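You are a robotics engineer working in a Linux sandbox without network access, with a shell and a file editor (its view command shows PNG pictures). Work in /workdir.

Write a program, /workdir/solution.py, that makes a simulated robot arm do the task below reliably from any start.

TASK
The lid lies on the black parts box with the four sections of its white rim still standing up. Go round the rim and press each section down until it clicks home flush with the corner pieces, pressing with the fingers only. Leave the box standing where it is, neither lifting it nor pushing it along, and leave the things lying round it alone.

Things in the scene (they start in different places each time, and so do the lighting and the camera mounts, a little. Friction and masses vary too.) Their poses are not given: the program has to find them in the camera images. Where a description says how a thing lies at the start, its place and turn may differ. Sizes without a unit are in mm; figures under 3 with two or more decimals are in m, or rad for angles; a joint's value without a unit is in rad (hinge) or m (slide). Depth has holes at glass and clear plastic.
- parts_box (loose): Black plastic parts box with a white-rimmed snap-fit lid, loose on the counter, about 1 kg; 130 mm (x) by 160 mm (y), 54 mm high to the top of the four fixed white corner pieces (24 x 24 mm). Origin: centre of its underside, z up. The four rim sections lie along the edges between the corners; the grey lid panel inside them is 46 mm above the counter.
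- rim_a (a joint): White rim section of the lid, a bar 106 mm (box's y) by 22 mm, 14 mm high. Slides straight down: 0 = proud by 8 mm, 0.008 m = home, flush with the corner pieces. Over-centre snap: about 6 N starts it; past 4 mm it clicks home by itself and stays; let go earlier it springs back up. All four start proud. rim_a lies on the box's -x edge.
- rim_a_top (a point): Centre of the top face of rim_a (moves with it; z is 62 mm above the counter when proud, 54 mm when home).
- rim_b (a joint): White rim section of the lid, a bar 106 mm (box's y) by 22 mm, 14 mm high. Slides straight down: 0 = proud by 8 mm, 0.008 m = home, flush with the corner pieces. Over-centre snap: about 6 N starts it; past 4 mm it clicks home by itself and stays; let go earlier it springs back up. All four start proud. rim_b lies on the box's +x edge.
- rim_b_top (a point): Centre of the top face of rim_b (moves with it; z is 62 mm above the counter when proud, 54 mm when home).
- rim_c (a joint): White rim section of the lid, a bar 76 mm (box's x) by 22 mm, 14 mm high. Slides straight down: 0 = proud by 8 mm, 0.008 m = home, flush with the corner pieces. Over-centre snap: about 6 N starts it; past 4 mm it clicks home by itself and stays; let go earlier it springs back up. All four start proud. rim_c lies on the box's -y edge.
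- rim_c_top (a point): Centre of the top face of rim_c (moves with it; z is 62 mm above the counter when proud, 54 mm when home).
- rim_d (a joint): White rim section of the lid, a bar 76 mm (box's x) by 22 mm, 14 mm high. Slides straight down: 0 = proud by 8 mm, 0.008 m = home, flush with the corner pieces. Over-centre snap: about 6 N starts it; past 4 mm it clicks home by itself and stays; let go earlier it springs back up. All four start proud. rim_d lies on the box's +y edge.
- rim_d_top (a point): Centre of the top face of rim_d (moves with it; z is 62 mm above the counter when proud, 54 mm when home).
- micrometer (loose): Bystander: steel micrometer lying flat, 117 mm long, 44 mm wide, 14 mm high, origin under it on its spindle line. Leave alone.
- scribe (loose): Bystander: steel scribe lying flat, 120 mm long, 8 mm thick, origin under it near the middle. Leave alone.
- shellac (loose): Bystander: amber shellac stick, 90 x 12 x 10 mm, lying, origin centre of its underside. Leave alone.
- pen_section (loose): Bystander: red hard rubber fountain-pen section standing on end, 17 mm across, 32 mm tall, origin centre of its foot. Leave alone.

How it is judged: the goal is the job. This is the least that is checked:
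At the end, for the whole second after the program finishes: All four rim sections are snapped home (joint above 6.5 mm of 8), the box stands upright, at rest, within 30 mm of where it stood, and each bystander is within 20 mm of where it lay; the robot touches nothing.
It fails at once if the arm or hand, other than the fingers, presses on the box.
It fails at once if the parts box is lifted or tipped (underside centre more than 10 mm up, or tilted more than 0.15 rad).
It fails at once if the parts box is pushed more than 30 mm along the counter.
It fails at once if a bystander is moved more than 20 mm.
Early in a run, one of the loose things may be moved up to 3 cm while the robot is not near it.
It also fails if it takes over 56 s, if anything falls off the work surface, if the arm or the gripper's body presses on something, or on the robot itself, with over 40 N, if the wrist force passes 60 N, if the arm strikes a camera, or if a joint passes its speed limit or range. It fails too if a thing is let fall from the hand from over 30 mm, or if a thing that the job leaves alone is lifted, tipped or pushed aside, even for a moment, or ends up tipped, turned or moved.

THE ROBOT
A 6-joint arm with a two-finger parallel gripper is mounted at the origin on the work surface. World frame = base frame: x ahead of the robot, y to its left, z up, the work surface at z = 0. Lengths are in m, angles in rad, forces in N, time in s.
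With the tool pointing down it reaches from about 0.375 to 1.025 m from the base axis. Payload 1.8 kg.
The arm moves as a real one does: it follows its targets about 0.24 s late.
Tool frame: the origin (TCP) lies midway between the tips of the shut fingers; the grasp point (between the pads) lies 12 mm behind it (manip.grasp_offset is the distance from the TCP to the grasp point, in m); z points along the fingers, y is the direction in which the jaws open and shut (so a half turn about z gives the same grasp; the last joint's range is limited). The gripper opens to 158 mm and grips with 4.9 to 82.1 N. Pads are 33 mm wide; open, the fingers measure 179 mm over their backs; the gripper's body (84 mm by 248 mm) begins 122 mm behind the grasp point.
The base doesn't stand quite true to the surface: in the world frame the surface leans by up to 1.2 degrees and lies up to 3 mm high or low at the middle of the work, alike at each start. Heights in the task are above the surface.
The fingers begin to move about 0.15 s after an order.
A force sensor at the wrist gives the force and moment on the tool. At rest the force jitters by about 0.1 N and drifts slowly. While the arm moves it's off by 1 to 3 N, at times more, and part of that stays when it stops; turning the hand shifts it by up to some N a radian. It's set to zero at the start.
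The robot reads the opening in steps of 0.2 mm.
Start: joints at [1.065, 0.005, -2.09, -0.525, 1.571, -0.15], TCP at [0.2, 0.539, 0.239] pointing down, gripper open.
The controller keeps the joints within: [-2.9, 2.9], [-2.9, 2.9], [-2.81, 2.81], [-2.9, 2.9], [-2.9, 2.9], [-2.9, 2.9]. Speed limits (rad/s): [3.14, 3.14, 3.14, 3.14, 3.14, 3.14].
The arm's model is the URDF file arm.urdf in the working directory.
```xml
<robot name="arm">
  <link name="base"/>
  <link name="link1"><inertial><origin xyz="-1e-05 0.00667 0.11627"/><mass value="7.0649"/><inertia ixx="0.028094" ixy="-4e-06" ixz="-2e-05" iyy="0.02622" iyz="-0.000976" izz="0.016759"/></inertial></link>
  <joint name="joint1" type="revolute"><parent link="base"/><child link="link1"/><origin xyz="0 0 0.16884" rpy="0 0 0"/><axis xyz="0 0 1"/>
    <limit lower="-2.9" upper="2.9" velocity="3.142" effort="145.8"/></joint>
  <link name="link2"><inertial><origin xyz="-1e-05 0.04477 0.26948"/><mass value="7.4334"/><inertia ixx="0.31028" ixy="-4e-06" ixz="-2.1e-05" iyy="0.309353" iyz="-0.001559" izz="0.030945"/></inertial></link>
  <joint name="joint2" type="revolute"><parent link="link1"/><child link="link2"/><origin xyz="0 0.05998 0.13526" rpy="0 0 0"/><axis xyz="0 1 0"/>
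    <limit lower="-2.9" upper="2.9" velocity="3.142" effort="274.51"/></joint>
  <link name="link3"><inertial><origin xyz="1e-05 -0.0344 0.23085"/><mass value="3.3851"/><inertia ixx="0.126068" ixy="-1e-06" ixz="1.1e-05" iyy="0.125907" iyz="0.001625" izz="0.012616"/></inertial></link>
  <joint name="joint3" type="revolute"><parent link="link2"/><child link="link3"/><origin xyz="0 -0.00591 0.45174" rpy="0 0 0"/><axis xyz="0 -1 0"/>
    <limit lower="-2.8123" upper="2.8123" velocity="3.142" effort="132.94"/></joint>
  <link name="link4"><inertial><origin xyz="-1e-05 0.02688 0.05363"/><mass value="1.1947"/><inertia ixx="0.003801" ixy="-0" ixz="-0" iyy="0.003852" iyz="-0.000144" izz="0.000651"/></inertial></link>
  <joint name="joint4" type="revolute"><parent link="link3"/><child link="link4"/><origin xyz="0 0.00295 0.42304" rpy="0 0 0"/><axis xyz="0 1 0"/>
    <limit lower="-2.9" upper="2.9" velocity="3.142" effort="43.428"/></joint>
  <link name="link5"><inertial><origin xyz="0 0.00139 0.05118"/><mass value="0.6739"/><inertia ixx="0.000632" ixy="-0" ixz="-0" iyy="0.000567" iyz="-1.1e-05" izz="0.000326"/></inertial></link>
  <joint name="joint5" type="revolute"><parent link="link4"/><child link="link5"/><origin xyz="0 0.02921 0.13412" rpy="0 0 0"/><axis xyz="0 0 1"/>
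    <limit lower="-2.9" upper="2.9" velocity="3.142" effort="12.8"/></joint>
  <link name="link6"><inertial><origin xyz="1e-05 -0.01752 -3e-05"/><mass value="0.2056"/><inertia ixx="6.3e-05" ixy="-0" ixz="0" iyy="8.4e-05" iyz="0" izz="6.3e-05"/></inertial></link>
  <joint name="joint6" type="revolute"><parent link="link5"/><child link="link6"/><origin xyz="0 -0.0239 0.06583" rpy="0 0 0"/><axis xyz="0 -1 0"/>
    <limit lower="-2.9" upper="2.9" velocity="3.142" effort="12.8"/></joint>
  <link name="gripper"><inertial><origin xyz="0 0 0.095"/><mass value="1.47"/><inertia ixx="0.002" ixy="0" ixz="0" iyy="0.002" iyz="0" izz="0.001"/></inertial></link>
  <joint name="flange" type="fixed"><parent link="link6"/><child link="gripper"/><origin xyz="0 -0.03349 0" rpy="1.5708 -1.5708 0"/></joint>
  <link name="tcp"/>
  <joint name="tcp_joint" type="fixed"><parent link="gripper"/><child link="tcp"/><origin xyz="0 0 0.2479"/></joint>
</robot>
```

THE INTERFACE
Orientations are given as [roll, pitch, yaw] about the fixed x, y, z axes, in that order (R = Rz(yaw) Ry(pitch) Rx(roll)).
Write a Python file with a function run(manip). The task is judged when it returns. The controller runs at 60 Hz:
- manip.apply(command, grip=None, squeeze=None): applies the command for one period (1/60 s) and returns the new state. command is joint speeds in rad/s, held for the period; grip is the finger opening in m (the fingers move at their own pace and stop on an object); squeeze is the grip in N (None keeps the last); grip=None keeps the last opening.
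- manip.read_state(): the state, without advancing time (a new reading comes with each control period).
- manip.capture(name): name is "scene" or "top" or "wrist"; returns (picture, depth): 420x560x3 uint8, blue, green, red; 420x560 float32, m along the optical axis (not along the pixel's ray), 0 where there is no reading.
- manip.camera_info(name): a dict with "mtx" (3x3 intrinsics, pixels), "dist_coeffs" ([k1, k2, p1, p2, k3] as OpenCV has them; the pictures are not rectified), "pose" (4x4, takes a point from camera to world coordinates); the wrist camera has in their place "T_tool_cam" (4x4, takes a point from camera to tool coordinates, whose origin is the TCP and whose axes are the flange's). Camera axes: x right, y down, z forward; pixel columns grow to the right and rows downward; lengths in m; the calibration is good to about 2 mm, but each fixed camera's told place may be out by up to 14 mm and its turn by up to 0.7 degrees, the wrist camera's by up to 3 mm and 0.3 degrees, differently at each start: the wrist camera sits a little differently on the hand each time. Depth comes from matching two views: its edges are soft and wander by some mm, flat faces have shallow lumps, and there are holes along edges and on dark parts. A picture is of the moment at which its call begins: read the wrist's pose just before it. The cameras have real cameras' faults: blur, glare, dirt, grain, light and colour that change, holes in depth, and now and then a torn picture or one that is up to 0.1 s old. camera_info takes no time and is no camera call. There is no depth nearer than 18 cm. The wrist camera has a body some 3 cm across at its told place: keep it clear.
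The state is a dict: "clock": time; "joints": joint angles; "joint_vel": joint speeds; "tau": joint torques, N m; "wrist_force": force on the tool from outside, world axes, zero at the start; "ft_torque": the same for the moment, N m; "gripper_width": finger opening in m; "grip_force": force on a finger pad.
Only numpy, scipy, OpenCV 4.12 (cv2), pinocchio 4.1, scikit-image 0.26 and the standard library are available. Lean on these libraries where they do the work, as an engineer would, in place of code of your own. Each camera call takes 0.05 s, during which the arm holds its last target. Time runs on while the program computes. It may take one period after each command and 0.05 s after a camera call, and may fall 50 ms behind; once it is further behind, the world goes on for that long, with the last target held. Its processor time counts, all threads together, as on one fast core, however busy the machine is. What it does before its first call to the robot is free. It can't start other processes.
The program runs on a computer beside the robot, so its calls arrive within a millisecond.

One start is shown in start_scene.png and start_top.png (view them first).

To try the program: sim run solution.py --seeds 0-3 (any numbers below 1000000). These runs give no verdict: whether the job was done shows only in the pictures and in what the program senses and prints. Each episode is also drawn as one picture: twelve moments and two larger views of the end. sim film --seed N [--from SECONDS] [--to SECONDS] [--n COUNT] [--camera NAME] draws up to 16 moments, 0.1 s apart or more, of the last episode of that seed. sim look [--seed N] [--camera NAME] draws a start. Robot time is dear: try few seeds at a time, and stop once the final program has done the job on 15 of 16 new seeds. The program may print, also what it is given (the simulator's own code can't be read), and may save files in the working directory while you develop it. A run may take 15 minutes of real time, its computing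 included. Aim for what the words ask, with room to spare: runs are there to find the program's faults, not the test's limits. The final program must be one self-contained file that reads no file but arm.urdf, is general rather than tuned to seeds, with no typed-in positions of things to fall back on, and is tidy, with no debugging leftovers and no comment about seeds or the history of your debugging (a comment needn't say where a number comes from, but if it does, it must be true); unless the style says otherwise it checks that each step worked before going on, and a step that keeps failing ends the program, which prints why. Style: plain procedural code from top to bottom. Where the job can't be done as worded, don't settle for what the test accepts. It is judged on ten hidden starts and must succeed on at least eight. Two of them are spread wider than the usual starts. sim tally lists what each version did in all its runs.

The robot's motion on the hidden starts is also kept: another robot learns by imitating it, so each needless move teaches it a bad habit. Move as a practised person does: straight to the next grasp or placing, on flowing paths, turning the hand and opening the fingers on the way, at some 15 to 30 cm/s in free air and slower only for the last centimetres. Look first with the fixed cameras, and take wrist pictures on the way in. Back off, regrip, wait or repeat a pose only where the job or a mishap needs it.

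View /workdir/start_scene.png

View /workdir/start_top.png

```bash
cd /workdir; ls -la; cat arm.urdf | head -50; sim --help; sim run --help; sim look --help; sim film --help
```

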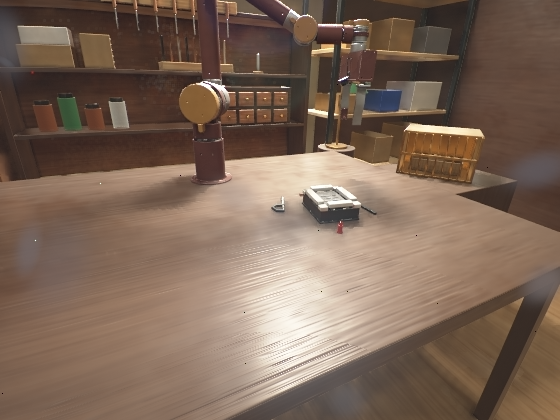

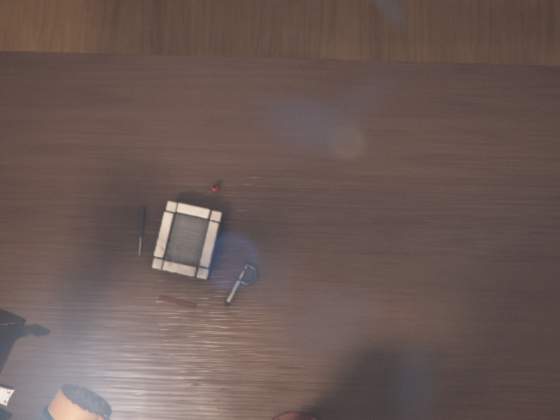

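```text
total 532
drwxr-xr-x  3 agent agent   4096 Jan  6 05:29 .
drwxr-xr-x 23 root  root    4096 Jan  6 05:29 ..
-rw-r--r--  1 agent agent   3046 Jan  1  1970 arm.urdf
drwxr-xr-x  2 agent agent   4096 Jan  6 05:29 pics
-rw-r--r--  1 agent agent 271271 Jan  1  1970 start_scene.png
-rw-r--r--  1 agent agent 251454 Jan  1  1970 start_top.png
<robot name="arm">
  <link name="base"/>
  <link name="link1"><inertial><origin xyz="-1e-05 0.00667 0.11627"/><mass value="7.0649"/><inertia ixx="0.028094" ixy="-4e-06" ixz="-2e-05" iyy="0.02622" iyz="-0.000976" izz="0.016759"/></inertial></link>
  <joint name="joint1" type="revolute"><parent link="base"/><child link="link1"/><origin xyz="0 0 0.16884" rpy="0 0 0"/><axis xyz="0 0 1"/>
    <limit lower="-2.9" upper="2.9" velocity="3.142" effort="145.8"/></joint>
  <link name="link2"><inertial><origin xyz="-1e-05 0.04477 0.26948"/><mass value="7.4334"/><inertia ixx="0.31028" ixy="-4e-06" ixz="-2.1e-05" iyy="0.309353" iyz="-0.001559" izz="0.030945"/></inertial></link>
  <joint name="joint2" type="revolute"><parent link="link1"/><child link="link2"/><origin xyz="0 0.05998 0.13526" rpy="0 0 0"/><axis xyz="0 1 0"/>
    <limit lower="-2.9" upper="2.9" velocity="3.142" effort="274.51"/></joint>
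  <link name="link3"><inertial><origin xyz="1e-05 -0.0344 0.23085"/><mass value="3.3851"/><inertia ixx="0.126068" ixy="-1e-06" ixz="1.1e-05" iyy="0.125907" iyz="0.001625" izz="0.012616"/></inertial></link>
  <joint name="joint3" type="revolute"><parent link="link2"/><child link="link3"/><origin xyz="0 -0.00591 0.45174" rpy="0 0 0"/><axis xyz="0 -1 0"/>
    <limit lower="-2.8123" upper="2.8123" velocity="3.142" effort="132.94"/></joint>
  <link name="link4"><inertial><origin xyz="-1e-05 0.02688 0.05363"/><mass value="1.1947"/><inertia ixx="0.003801" ixy="-0" ixz="-0" iyy="0.003852" iyz="-0.000144" izz="0.000651"/></inertial></link>
  <joint name="joint4" type="revolute"><parent link="link3"/><child link="link4"/><origin xyz="0 0.00295 0.42304" rpy="0 0 0"/><axis xyz="0 1 0"/>
    <limit lower="-2.9" upper="2.9" velocity="3.142" effort="43.428"/></joint>
  <link name="link5"><inertial><origin xyz="0 0.00139 0.05118"/><mass value="0.6739"/><inertia ixx="0.000632" ixy="-0" ixz="-0" iyy="0.000567" iyz="-1.1e-05" izz="0.000326"/></inertial></link>
  <joint name="joint5" type="revolute"><parent link="link4"/><child link="link5"/><origin xyz="0 0.02921 0.13412" rpy="0 0 0"/><axis xyz="0 0 1"/>
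    <limit lower="-2.9" upper="2.9" velocity="3.142" effort="12.8"/></joint>
  <link name="link6"><inertial><origin xyz="1e-05 -0.01752 -3e-05"/><mass value="0.2056"/><inertia ixx="6.3e-05" ixy="-0" ixz="0" iyy="8.4e-05" iyz="0" izz="6.3e-05"/></inertial></link>
  <joint name="joint6" type="revolute"><parent link="link5"/><child link="link6"/><origin xyz="0 -0.0239 0.06583" rpy="0 0 0"/><axis xyz="0 -1 0"/>
    <limit lower="-2.9" upper="2.9" velocity="3.142" effort="12.8"/></joint>
  <link name="gripper"><inertial><origin xyz="0 0 0.095"/><mass value="1.47"/><inertia ixx="0.002" ixy="0" ixz="0" iyy="0.002" iyz="0" izz="0.001"/></inertial></link>
  <joint name="flange" type="fixed"><parent link="link6"/><child link="gripper"/><origin xyz="0 -0.03349 0" rpy="1.5708 -1.5708 0"/></joint>
  <link name="tcp"/>
  <joint name="tcp_joint" type="fixed"><parent link="gripper"/><child link="tcp"/><origin xyz="0 0 0.2479"/></joint>
</robot>usage: sim [-h] {run,look,film,tally} ...

positional arguments:
  {run,look,film,tally}

options:
  -h, --help            show this help message and exit
usage: sim run [-h] [--seeds SEEDS] [--film] program

positional arguments:
  program

options:
  -h, --help     show this help message and exit
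  --seeds SEEDS
  --film
usage: sim look [-h] [--seed SEED] [--camera CAMERA]

options:
  -h, --help       show this help message and exit
  --seed SEED
  --camera CAMERA
usage: sim film [-h] [--seed SEED] [--from START] [--to STOP] [--n N]
                [--camera CAMERA]

options:
  -h, --help       show this help message and exit
  --seed SEED
  --from START
  --to STOP
  --n N
  --camera CAMERA
```

```bash
cd /workdir; for s in 1 2 3 4 5 6; do sim look --seed $s --camera top; done; sim look --seed 1 --camera wrist; ls pics; which python python3; python3 -c "import cv2, pinocchio, matplotlib"
```

```bash
cd /workdir; mkdir -p data; cat > grab.py <<'E'
import numpy as np, pickle, time
def run(manip):
    d={'state':manip.read_state()}
    for n in ('top','scene','wrist'):
        d[n]=manip.capture(n); d[n+'_info']=manip.camera_info(n)
        print(n,d[n+'_info'])
    print(d['state'], manip.grasp_offset)
    pickle.dump(d,open('data/g%d.pkl'%int(time.time()*1000),'wb'))
E
sim run grab.py --seeds 0-3; ls data
```

```text
picture: /workdir/pics/look_1.png
picture: /workdir/pics/look_2.png
picture: /workdir/pics/look_3.png
picture: /workdir/pics/look_4.png
picture: /workdir/pics/look_5.png
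picture: /workdir/pics/look_6.png
picture: /workdir/pics/look_7.png
look_1.png
look_2.png
look_3.png
look_4.png
look_5.png
look_6.png
look_7.png
/bin/python
/bin/python3
Traceback (most recent call last):
  File "<string>", line 1, in <module>
    import cv2, pinocchio, matplotlib
ModuleNotFoundError: No module named 'matplotlib'
```

```text
seed 0: ran (1.45 s)
  peaks (forces smoothed over 0.04 s; joint_speed as a share of its limit): {'wrist_N': 0.74, 'joint_speed': 0.0}
  printed:
    top {'mtx': array([[537.71666667,   0.        , 285.21666667],
           [  0.        , 537.71666667, 222.56666667],
           [  0.        ,   0.        ,   1.        ]]), 'dist_coeffs': array([-0.0057,  0.    ,  0.    ,  0.    ,  0.    ]), 'pose': array([[-0.0130008 , -0.9893308 ,  0.14510533,  0.35114113],
           [-0.99985004,  0.01120207, -0.01320624,  0.04512314],
           [ 0.01143986, -0.14525526, -0.98932807,  1.27586715],
           [ 0.        ,  0.        ,  0.        ,  1.        ]])}
    scene {'mtx': array([[296.3975 ,   0.     , 276.90125],
           [  0.     , 295.5925 , 203.38375],
           [  0.     ,   0.     ,   1.     ]]), 'dist_coeffs': array([ 0.057, -0.05 ,  0.   ,  0.   ,  0.   ]), 'pose': array([[ 0.40351719,  0.39872122, -0.82352612,  1.19438434],
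           [ 0.9149695 , -0.17797088,  0.36215629, -0.25802337],
           [-0.00216427, -0.89963757, -0.43663206,  0.4303132 ],
           [ 0.        ,  0.        ,  0.        ,  1.        ]])}
    wrist {'mtx': array([[425.705     ,   0.        , 278.85833333],
           [  0.        , 425.705     , 205.14833333],
           [  0.        ,   0.        ,   1.        ]]), 'dist_coeffs': array([0., 0., 0., 0., 0.]), 'T_tool_cam': array([[-4.98098776e-04, -9.73018725e-01, -2.30725620e-01,
             7.95836851e-02],
           [ 9.99998658e-01, -8.44800530e-04,  1.40386936e-03,
             9.98622346e-03],
           [-1.56090830e-03, -2.30724611e-01,  9.73017840e-01,
            -2.28628484e-01],
           [ 0.00000000e+00,  0.00000000e+00,  0.00000000e+00,
             1.00000000e+00]])}
    {'clock': 0.0, 'joints': array([ 1.06453396,  0.00558494, -2.09975662, -0.51867327,  1.57086386,
           -0.15051872]), 'joint_vel': array([-0.00291008,  0.00642316, -0.01041077,  0.00465207, -0.00755761,
            0.00055088]), 'tau': array([ 3.43817976e-02, -3.81966511e+01,  2.36672138e+01, -5.39679792e+00,
           -8.24730229e-03,  2.10555250e-02]), 'wrist_force': array([0., 0., 0.]), 'ft_torque': array([-7.21359535e-05, -1.01497591e-03,  6.13969485e-04]), 'grip_force': 0.0, 'gripper_width': 0.157884} 0.0115
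seed 1: ran (1.45 s)
  peaks (forces smoothed over 0.04 s; joint_speed as a share of its limit): {'wrist_N': 0.74, 'joint_speed': 0.0}
  printed:
    top {'mtx': array([[537.71666667,   0.        , 285.21666667],
           [  0.        , 537.71666667, 222.56666667],
           [  0.        ,   0.        ,   1.        ]]), 'dist_coeffs': array([-0.0057,  0.    ,  0.    ,  0.    ,  0.    ]), 'pose': array([[-0.02001862, -0.98802909,  0.15296333,  0.32286662],
           [-0.99979716,  0.01944433, -0.00524962,  0.05855701],
           [ 0.00221251, -0.15303739, -0.98821792,  1.29111419],
           [ 0.        ,  0.        ,  0.        ,  1.        ]])}
    scene {'mtx': array([[296.3975 ,   0.     , 276.90125],
           [  0.     , 295.5925 , 203.38375],
           [  0.     ,   0.     ,   1.     ]]), 'dist_coeffs': array([ 0.057, -0.05 ,  0.   ,  0.   ,  0.   ]), 'pose': array([[ 4.29561021e-01,  3.63560580e-01, -8.26620248e-01,
             1.20100483e+00],
           [ 9.03037412e-01, -1.72054698e-01,  3.93599561e-01,
            -2.79821052e-01],
           [ 8.73387157e-04, -9.15544038e-01, -4.02216797e-01,
             3.86054811e-01],
           [ 0.00000000e+00,  0.00000000e+00,  0.00000000e+00,
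             1.00000000e+00]])}
    wrist {'mtx': array([[425.705     ,   0.        , 278.85833333],
           [  0.        , 425.705     , 205.14833333],
           [  0.        ,   0.        ,   1.        ]]), 'dist_coeffs': array([0., 0., 0., 0., 0.]), 'T_tool_cam': array([[-4.98098776e-04, -9.73018725e-01, -2.30725620e-01,
             7.95833836e-02],
           [ 9.99998658e-01, -8.44800530e-04,  1.40386936e-03,
             9.98840925e-03],
           [-1.56090830e-03, -2.30724611e-01,  9.73017840e-01,
            -2.28632659e-01],
           [ 0.00000000e+00,  0.00000000e+00,  0.00000000e+00,
             1.00000000e+00]])}
    {'clock': 0.0, 'joints': array([ 1.06454195,  0.00559226, -2.09976777, -0.51868122,  1.57086612,
           -0.15049758]), 'joint_vel': array([-0.00499031,  0.00788957, -0.00996709,  0.00577885, -0.00176898,
            0.00317565]), 'tau': array([  0.04570853, -38.26514384,  23.69306531,  -5.38904105,
             0.04947122,   0.04880293]), 'wrist_force': array([0., 0., 0.]), 'ft_torque': array([0.01176415, 0.00784231, 0.00443286]), 'grip_force': 0.0, 'gripper_width': 0.157884} 0.0115
seed 2: ran (1.45 s)
  peaks (forces smoothed over 0.04 s; joint_speed as a share of its limit): {'wrist_N': 0.74, 'joint_speed': 0.0}
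  printed:
    top {'mtx': array([[537.71666667,   0.        , 285.21666667],
           [  0.        , 537.71666667, 222.56666667],
           [  0.        ,   0.        ,   1.        ]]), 'dist_coeffs': array([-0.0057,  0.    ,  0.    ,  0.    ,  0.    ]), 'pose': array([[ 0.01076605, -0.98825673,  0.15242284,  0.34116155],
           [-0.9993657 , -0.01580874, -0.03191037,  0.07137038],
           [ 0.03394525, -0.15198261, -0.98780008,  1.30678061],
           [ 0.        ,  0.        ,  0.        ,  1.        ]])}
    scene {'mtx': array([[296.3975 ,   0.     , 276.90125],
           [  0.     , 295.5925 , 203.38375],
           [  0.     ,   0.     ,   1.     ]]), 'dist_coeffs': array([ 0.057, -0.05 ,  0.   ,  0.   ,  0.   ]), 'pose': array([[ 0.38519536,  0.38797303, -0.83731802,  1.21050836],
           [ 0.92242113, -0.18904164,  0.33675291, -0.24427595],
           [-0.02763693, -0.90207549, -0.43069248,  0.40706906],
           [ 0.        ,  0.        ,  0.        ,  1.        ]])}
    wrist {'mtx': array([[425.705     ,   0.        , 278.85833333],
           [  0.        , 425.705     , 205.14833333],
           [  0.        ,   0.        ,   1.        ]]), 'dist_coeffs': array([0., 0., 0., 0., 0.]), 'T_tool_cam': array([[-4.98098776e-04, -9.73018725e-01, -2.30725620e-01,
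             7.95793396e-02],
           [ 9.99998658e-01, -8.44800530e-04,  1.40386936e-03,
             9.99003857e-03],
           [-1.56090830e-03, -2.30724611e-01,  9.73017840e-01,
            -2.28636948e-01],
           [ 0.00000000e+00,  0.00000000e+00,  0.00000000e+00,
             1.00000000e+00]])}
    {'clock': 0.0, 'joints': array([ 1.06455271,  0.00559253, -2.09976263, -0.51867401,  1.57085743,
           -0.15049117]), 'joint_vel': array([-0.00536544,  0.00601142, -0.00548535,  0.0069894 , -0.00322659,
           -0.00166105]), 'tau': array([ 3.45694368e-02, -3.83111854e+01,  2.36651726e+01, -5.39783919e+00,
           -3.50783763e-03, -3.74619807e-02]), 'wrist_force': array([0., 0., 0.]), 'ft_torque': array([-0.00018059,  0.00170907,  0.0012888 ]), 'grip_force': 0.0, 'gripper_width': 0.157884} 0.0115
seed 3: ran (1.45 s)
  peaks (forces smoothed over 0.04 s; joint_speed as a share of its limit): {'wrist_N': 0.74, 'joint_speed': 0.0}
  printed:
    top {'mtx': array([[537.71666667,   0.        , 285.21666667],
           [  0.        , 537.71666667, 222.56666667],
           [  0.        ,   0.        ,   1.        ]]), 'dist_coeffs': array([-0.0057,  0.    ,  0.    ,  0.    ,  0.    ]), 'pose': array([[ 0.02356593, -0.99233354,  0.12132105,  0.3543091 ],
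           [-0.99968678, -0.02441371, -0.00550601,  0.05583904],
           [ 0.00842569, -0.1211533 , -0.99259805,  1.30393106],
           [ 0.        ,  0.        ,  0.        ,  1.        ]])}
    scene {'mtx': array([[296.3975 ,   0.     , 276.90125],
           [  0.     , 295.5925 , 203.38375],
           [  0.     ,   0.     ,   1.     ]]), 'dist_coeffs': array([ 0.057, -0.05 ,  0.   ,  0.   ,  0.   ]), 'pose': array([[ 0.39648825,  0.39526075, -0.82859279,  1.21293662],
           [ 0.91787012, -0.1880283 ,  0.34951367, -0.25926712],
           [-0.01764986, -0.89911862, -0.43734904,  0.40999893],
           [ 0.        ,  0.        ,  0.        ,  1.        ]])}
    wrist {'mtx': array([[425.705     ,   0.        , 278.85833333],
           [  0.        , 425.705     , 205.14833333],
           [  0.        ,   0.        ,   1.        ]]), 'dist_coeffs': array([0., 0., 0., 0., 0.]), 'T_tool_cam': array([[-4.98098776e-04, -9.73018725e-01, -2.30725620e-01,
             7.95815685e-02],
           [ 9.99998658e-01, -8.44800530e-04,  1.40386936e-03,
             9.98724511e-03],
           [-1.56090830e-03, -2.30724611e-01,  9.73017840e-01,
            -2.28631067e-01],
           [ 0.00000000e+00,  0.00000000e+00,  0.00000000e+00,
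             1.00000000e+00]])}
    {'clock': 0.0, 'joints': array([ 1.06454496,  0.00559109, -2.09977061, -0.51867492,  1.57087687,
           -0.15050179]), 'joint_vel': array([-0.00586085,  0.0088623 , -0.00706909,  0.00758821, -0.0056436 ,
           -0.00095463]), 'tau': array([-9.14714934e-03, -3.83885398e+01,  2.36534053e+01, -5.33923984e+00,
            2.11399627e-02, -7.32777197e-03]), 'wrist_force': array([0., 0., 0.]), 'ft_torque': array([-0.00926126,  0.00145057,  0.00706009]), 'grip_force': 0.0, 'gripper_width': 0.157884} 0.0115
4 run
g1799213384707.pkl
g1799213384794.pkl
g1799213384813.pkl
g1799213385478.pkl
```

```bash
cd /workdir; cat > v.py <<'E'
import cv2,numpy as np,glob,pickle
ims=[cv2.imread(f'pics/look_{i}.png') for i in range(1,8)]
print([i.shape for i in ims])
ims=[cv2.resize(i,(560,420)) for i in ims]+[np.zeros((420,560,3),np.uint8)]*2
cv2.imwrite('m.png',np.vstack([np.hstack(ims[k:k+3]) for k in (0,3,6)]))
rows=[]
for f in sorted(glob.glob('data/g*.pkl')):
    d=pickle.load(open(f,'rb')); im,z=d['top']; K=d['top_info']['mtx'];T=d['top_info']['pose']
    v,u=np.mgrid[:420,:560]; P=np.dstack([(u-K[0,2])/K[0,0]*z,(v-K[1,2])/K[1,1]*z,z])@T[:3,:3].T+T[:3,3]
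    h=cv2.applyColorMap(np.clip((P[...,2]+.03)/.12*255,0,255).astype(np.uint8),cv2.COLORMAP_JET);h[z==0]=0
    rows.append(np.hstack([im,h,d['wrist'][0]]))
cv2.imwrite('m2.png',np.vstack(rows))
E
python v.py
```

View /workdir/m.png

View /workdir/m2.png

```text
[(420, 560, 3), (420, 560, 3), (420, 560, 3), (420, 560, 3), (420, 560, 3), (420, 560, 3), (420, 560, 3)]
```

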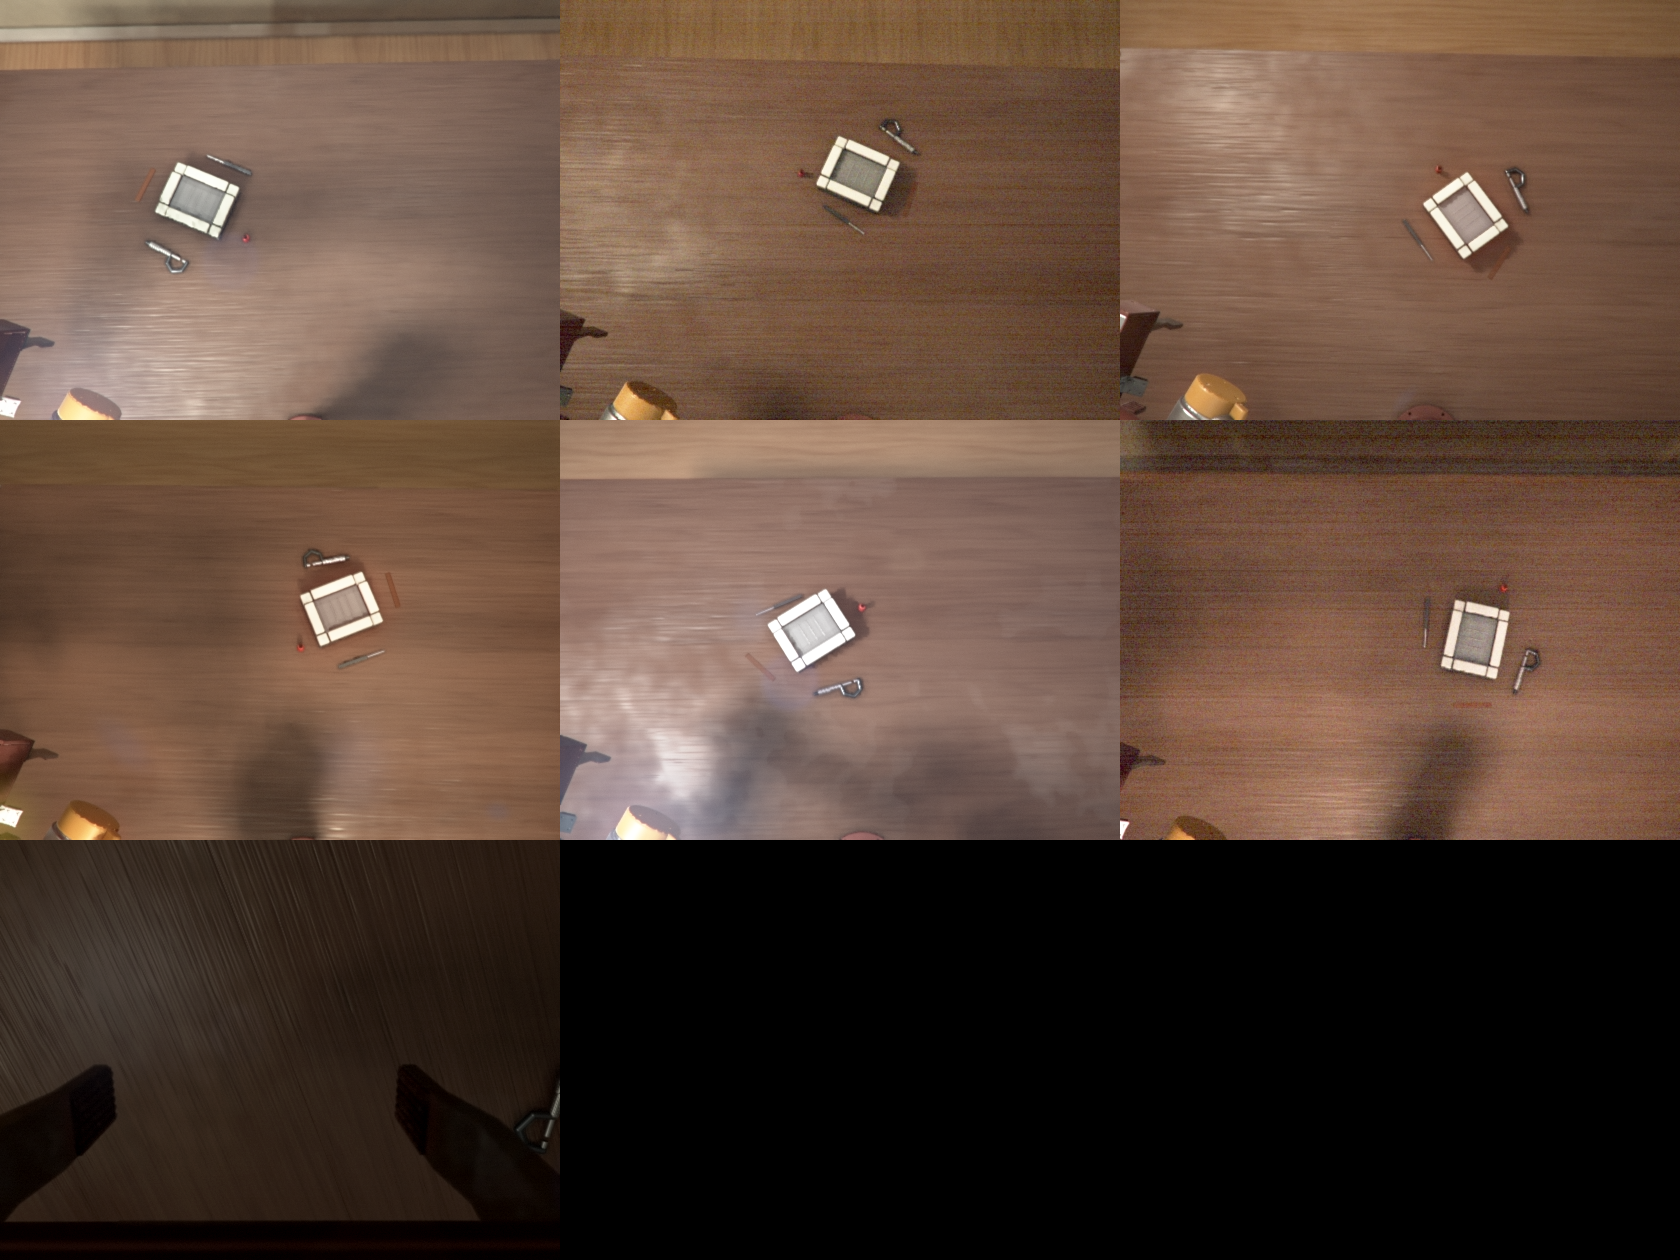

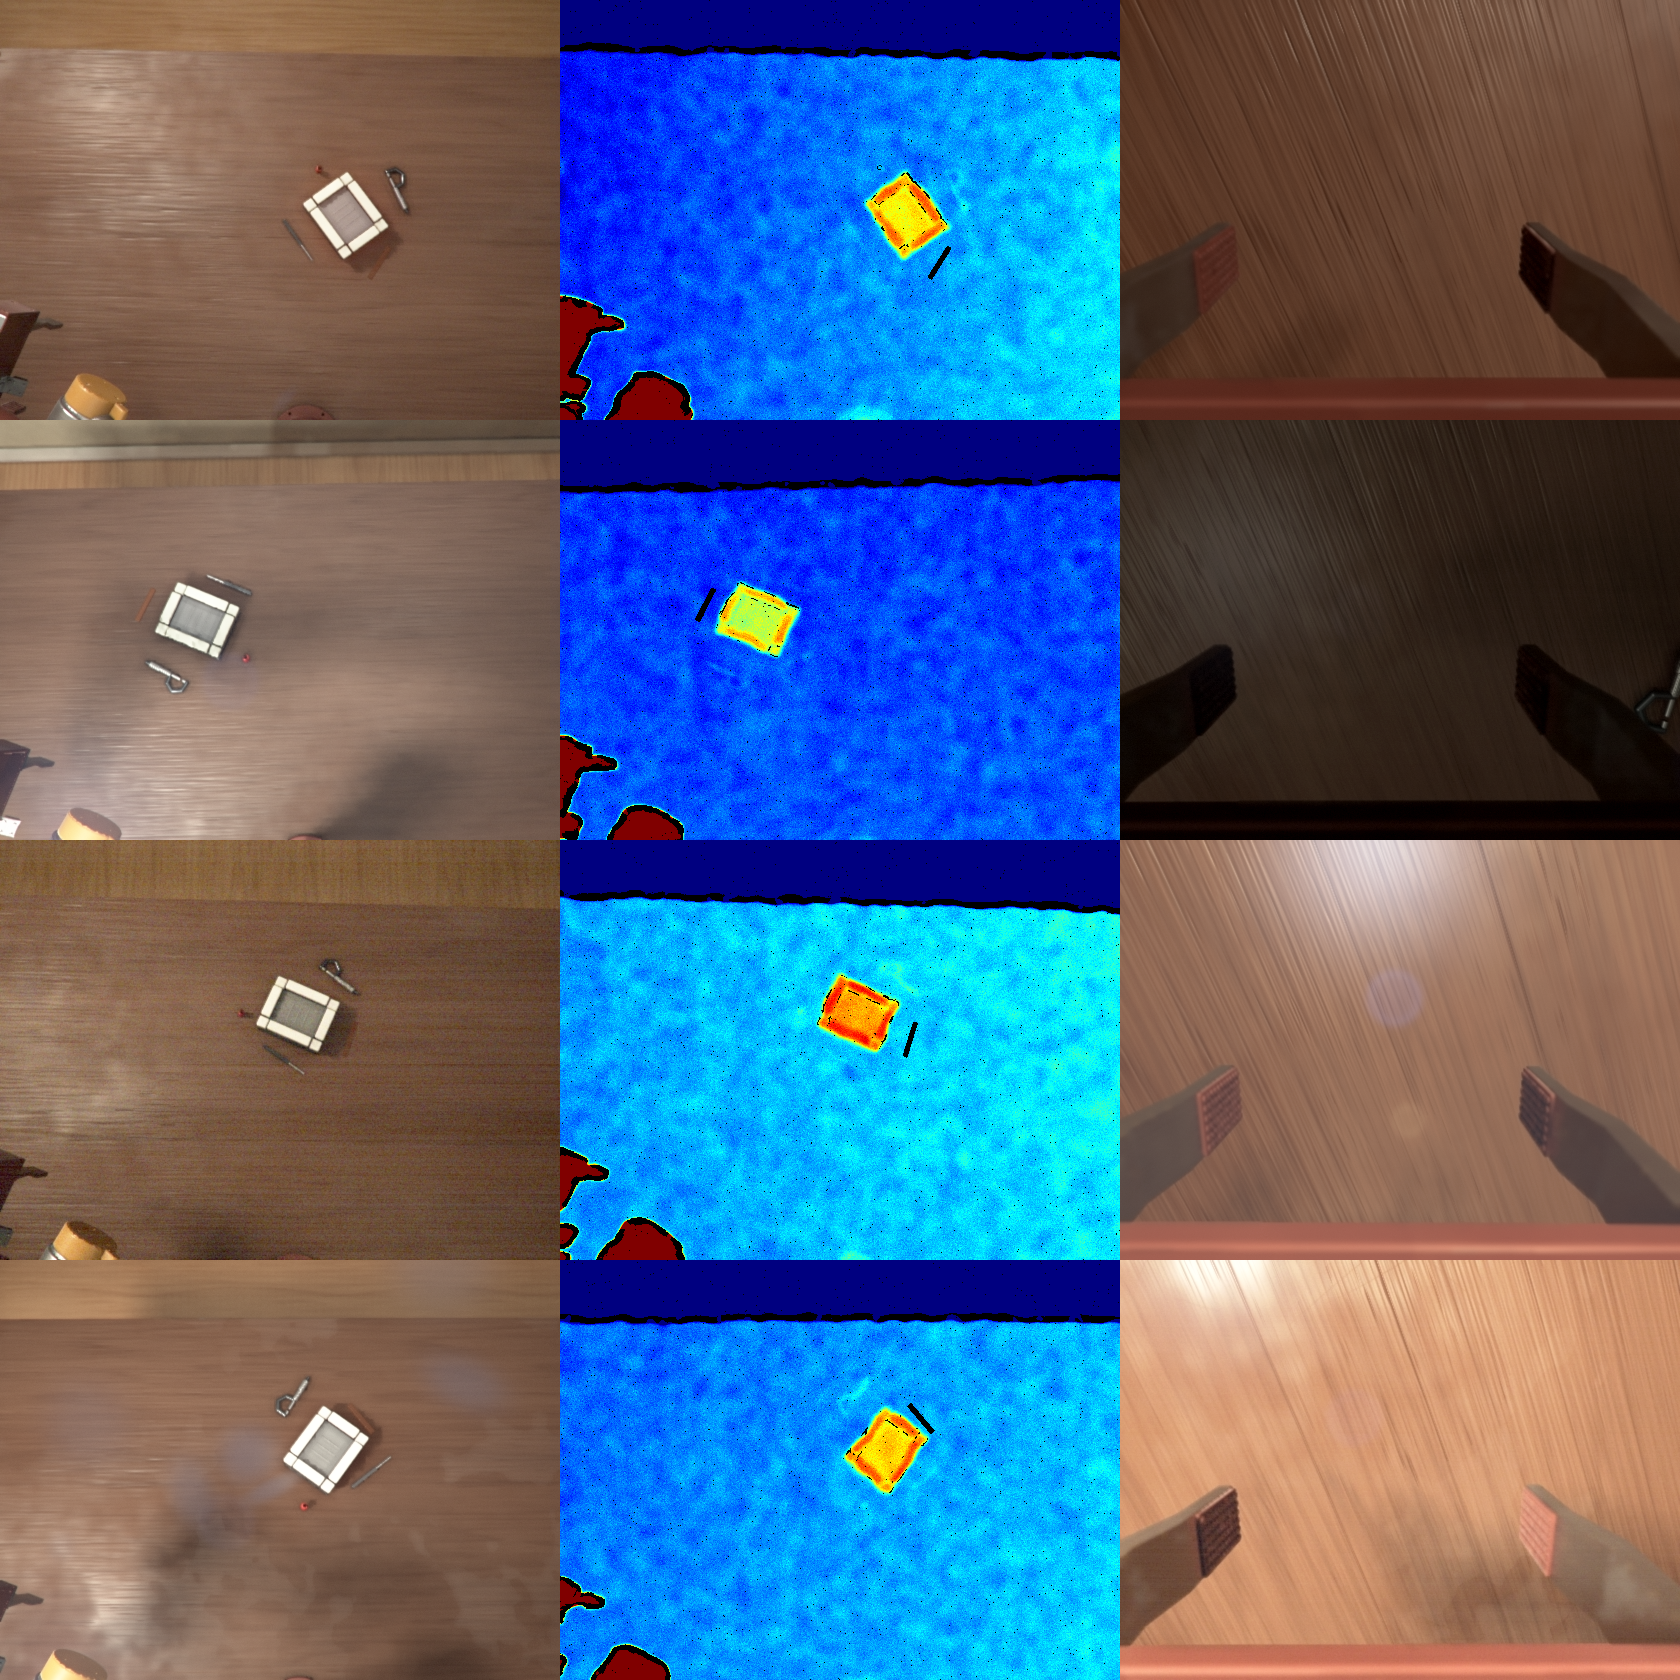

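```bash
cd /workdir; cat > explore.py <<'E'
import numpy as np, pickle, time, cv2, pinocchio as pin
M=pin.buildModelFromUrdf('arm.urdf'); D=M.createData(); F=M.getFrameId('tcp'); DT=1/60
def fk(q):
    pin.framesForwardKinematics(M,D,q); return D.oMf[F].homogeneous.copy()
def ik(q,p,yaw):
    R=pin.rpy.rpyToMatrix(np.pi,0,yaw); q=q.copy()
    for _ in range(4):
        T=fk(q); e=np.r_[p-T[:3,3],pin.log3(R@T[:3,:3].T)]
        q+=np.linalg.solve(pin.computeFrameJacobian(M,D,q,F,pin.LOCAL_WORLD_ALIGNED),e)
    return q
def cloud(z,K,T):
    v,u=np.mgrid[:420,:560]; return np.dstack([(u-K[0,2])/K[0,0]*z,(v-K[1,2])/K[1,1]*z,z])@T[:3,:3].T+T[:3,3]
def box(P,z,lo=0.03):
    g=(z>0)&(abs(P[...,2])<.04); Q=P[g][::37]
    for t in (.02,.01,.006):
        c=np.linalg.lstsq(np.c_[Q[:,:2],np.ones(len(Q))],Q[:,2],rcond=None)[0]; Q=Q[abs(Q[:,:2]@c[:2]+c[2]-Q[:,2])<t]
    h=P[...,2]-P[...,:2]@c[:2]-c[2]; m=((z>0)&(h>.038)&(h<.08)).astype(np.uint8)
    n,l,st,_=cv2.connectedComponentsWithStats(cv2.morphologyEx(m,cv2.MORPH_CLOSE,np.ones((7,7)))); k=1+st[1:,4].argmax()
    (x,y),(w,hh),a=cv2.minAreaRect(P[(l==k)&(m>0)][:,:2].astype(np.float32)); a=np.radians(a)
    if w>hh: a+=np.pi/2
    print('box',x,y,w,hh,a,c); return np.array([x,y,c@[x,y,1]]),a
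def run(manip):
    L=[];pics=[]; s=manip.read_state(); q=s['joints'].copy()
    im,z=manip.capture('top'); I=manip.camera_info('top'); W=manip.camera_info('wrist'); top=(im,z,I)
    c,a=box(cloud(z,I['mtx'],I['pose']),z)
    T=fk(q); p=T[:3,3].copy(); yaw=np.arctan2(T[1,0],T[0,0]); print(T)
    def step(pp,yy):
        nonlocal q,s,p,yaw
        q2=ik(q,pp,yy); s=manip.apply((q2-q)/DT,grip=0.0,squeeze=40); q=q2;p=pp;yaw=yy; L.append((q.copy(),s))
    def snap():
        st=manip.read_state(); im,z=manip.capture('wrist'); pics.append((st,im,z)); return cloud(z,W['mtx'],fk(st['joints'])@W['T_tool_cam']),z
    def move(p1,y1,T,at=()):
        p0,y0=p.copy(),yaw; n=int(T*60)
        for i in range(1,n+1):
            u=i/n; u=u**3*(10-15*u+6*u*u); step(p0+(p1-p0)*u,y0+(y1-y0)*u)
            if i in at: snap()
    nat=np.arctan2(c[1],c[0]); k=round((nat-a)/(np.pi/2)); y1=a+k*np.pi/2
    hy=.069 if k%2==0 else .054; hx=.123-hy
    ex=np.array([np.cos(y1),np.sin(y1),0]); ey=np.array([-ex[1],ex[0],0]); Z=np.array([0,0,1.])
    move(c+ey*hy+Z*.17,y1,2.6,(90,105,120,135,150)); move(p,yaw,.6)
    c,a=box(*snap())
    for _ in range(2): snap()
    move(c+ey*hy+Z*.075,y1,1.,(15,30,45)); move(p,yaw,.6); snap()
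    for off,v,lim in ((ey*hy,.006,18),(ex*hx,.02,None)):
        move(c+off+Z*.075,y1,.8); move(p,yaw,.5); f0=s['wrist_force'][2]
        while p[2]>c[2]+.04:
            step(p-Z*v*DT,yaw)
            if lim and s['wrist_force'][2]-f0>lim: break
            if not lim and p[2]<zend: break
        if lim: zend=p[2]+.001
        move(p,yaw,.6); move(c+off+Z*.075,y1,.5); move(p,yaw,.4);snap()
    move(c-ex*hx+Z*.075,y1,1.);move(p,yaw,.4);snap()
    move(c-ex*hx+Z*.16,y1,1.,(30,45));move(p,yaw,.4);snap()
    pickle.dump(dict(L=L,pics=pics,W=W,top=top,c=c,a=a),open('data/e%d.pkl'%int(time.time()*1000),'wb'))
E
sim run explore.py --seeds 1; ls data pics
```

```text
seed 1: ran (22.52 s)
  peaks (forces smoothed over 0.04 s; joint_speed as a share of its limit): {'wrist_N': 23.48, 'joint_speed': 0.17}
  printed:
    box 0.581621527671814 0.26395055651664734 0.1694011092185974 0.13326334953308105 2.718353106300313 [-0.00571031 -0.00077161 -0.0038686 ]
    [[ 0.34824293  0.93737216 -0.00776565  0.19690109]
     [ 0.93727298 -0.34832086 -0.01385458  0.53300226]
     [-0.01569184 -0.00245377 -0.99987386  0.23188153]
     [ 0.          0.          0.          1.        ]]
    box 0.5864995121955872 0.23586317896842957 0.17017696797847748 0.13627241551876068 2.7339529718596154 [-0.00329433 -0.01161537  0.00377854]
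seed 1 drawn, picture: /workdir/pics/film_5_1.png
1 run
data:
e1799213467706.pkl
g1799213384707.pkl
g1799213384794.pkl
g1799213384813.pkl
g1799213385478.pkl

pics:
film_5_1.png
look_1.png
look_2.png
look_3.png
look_4.png
look_5.png
look_6.png
look_7.png
```

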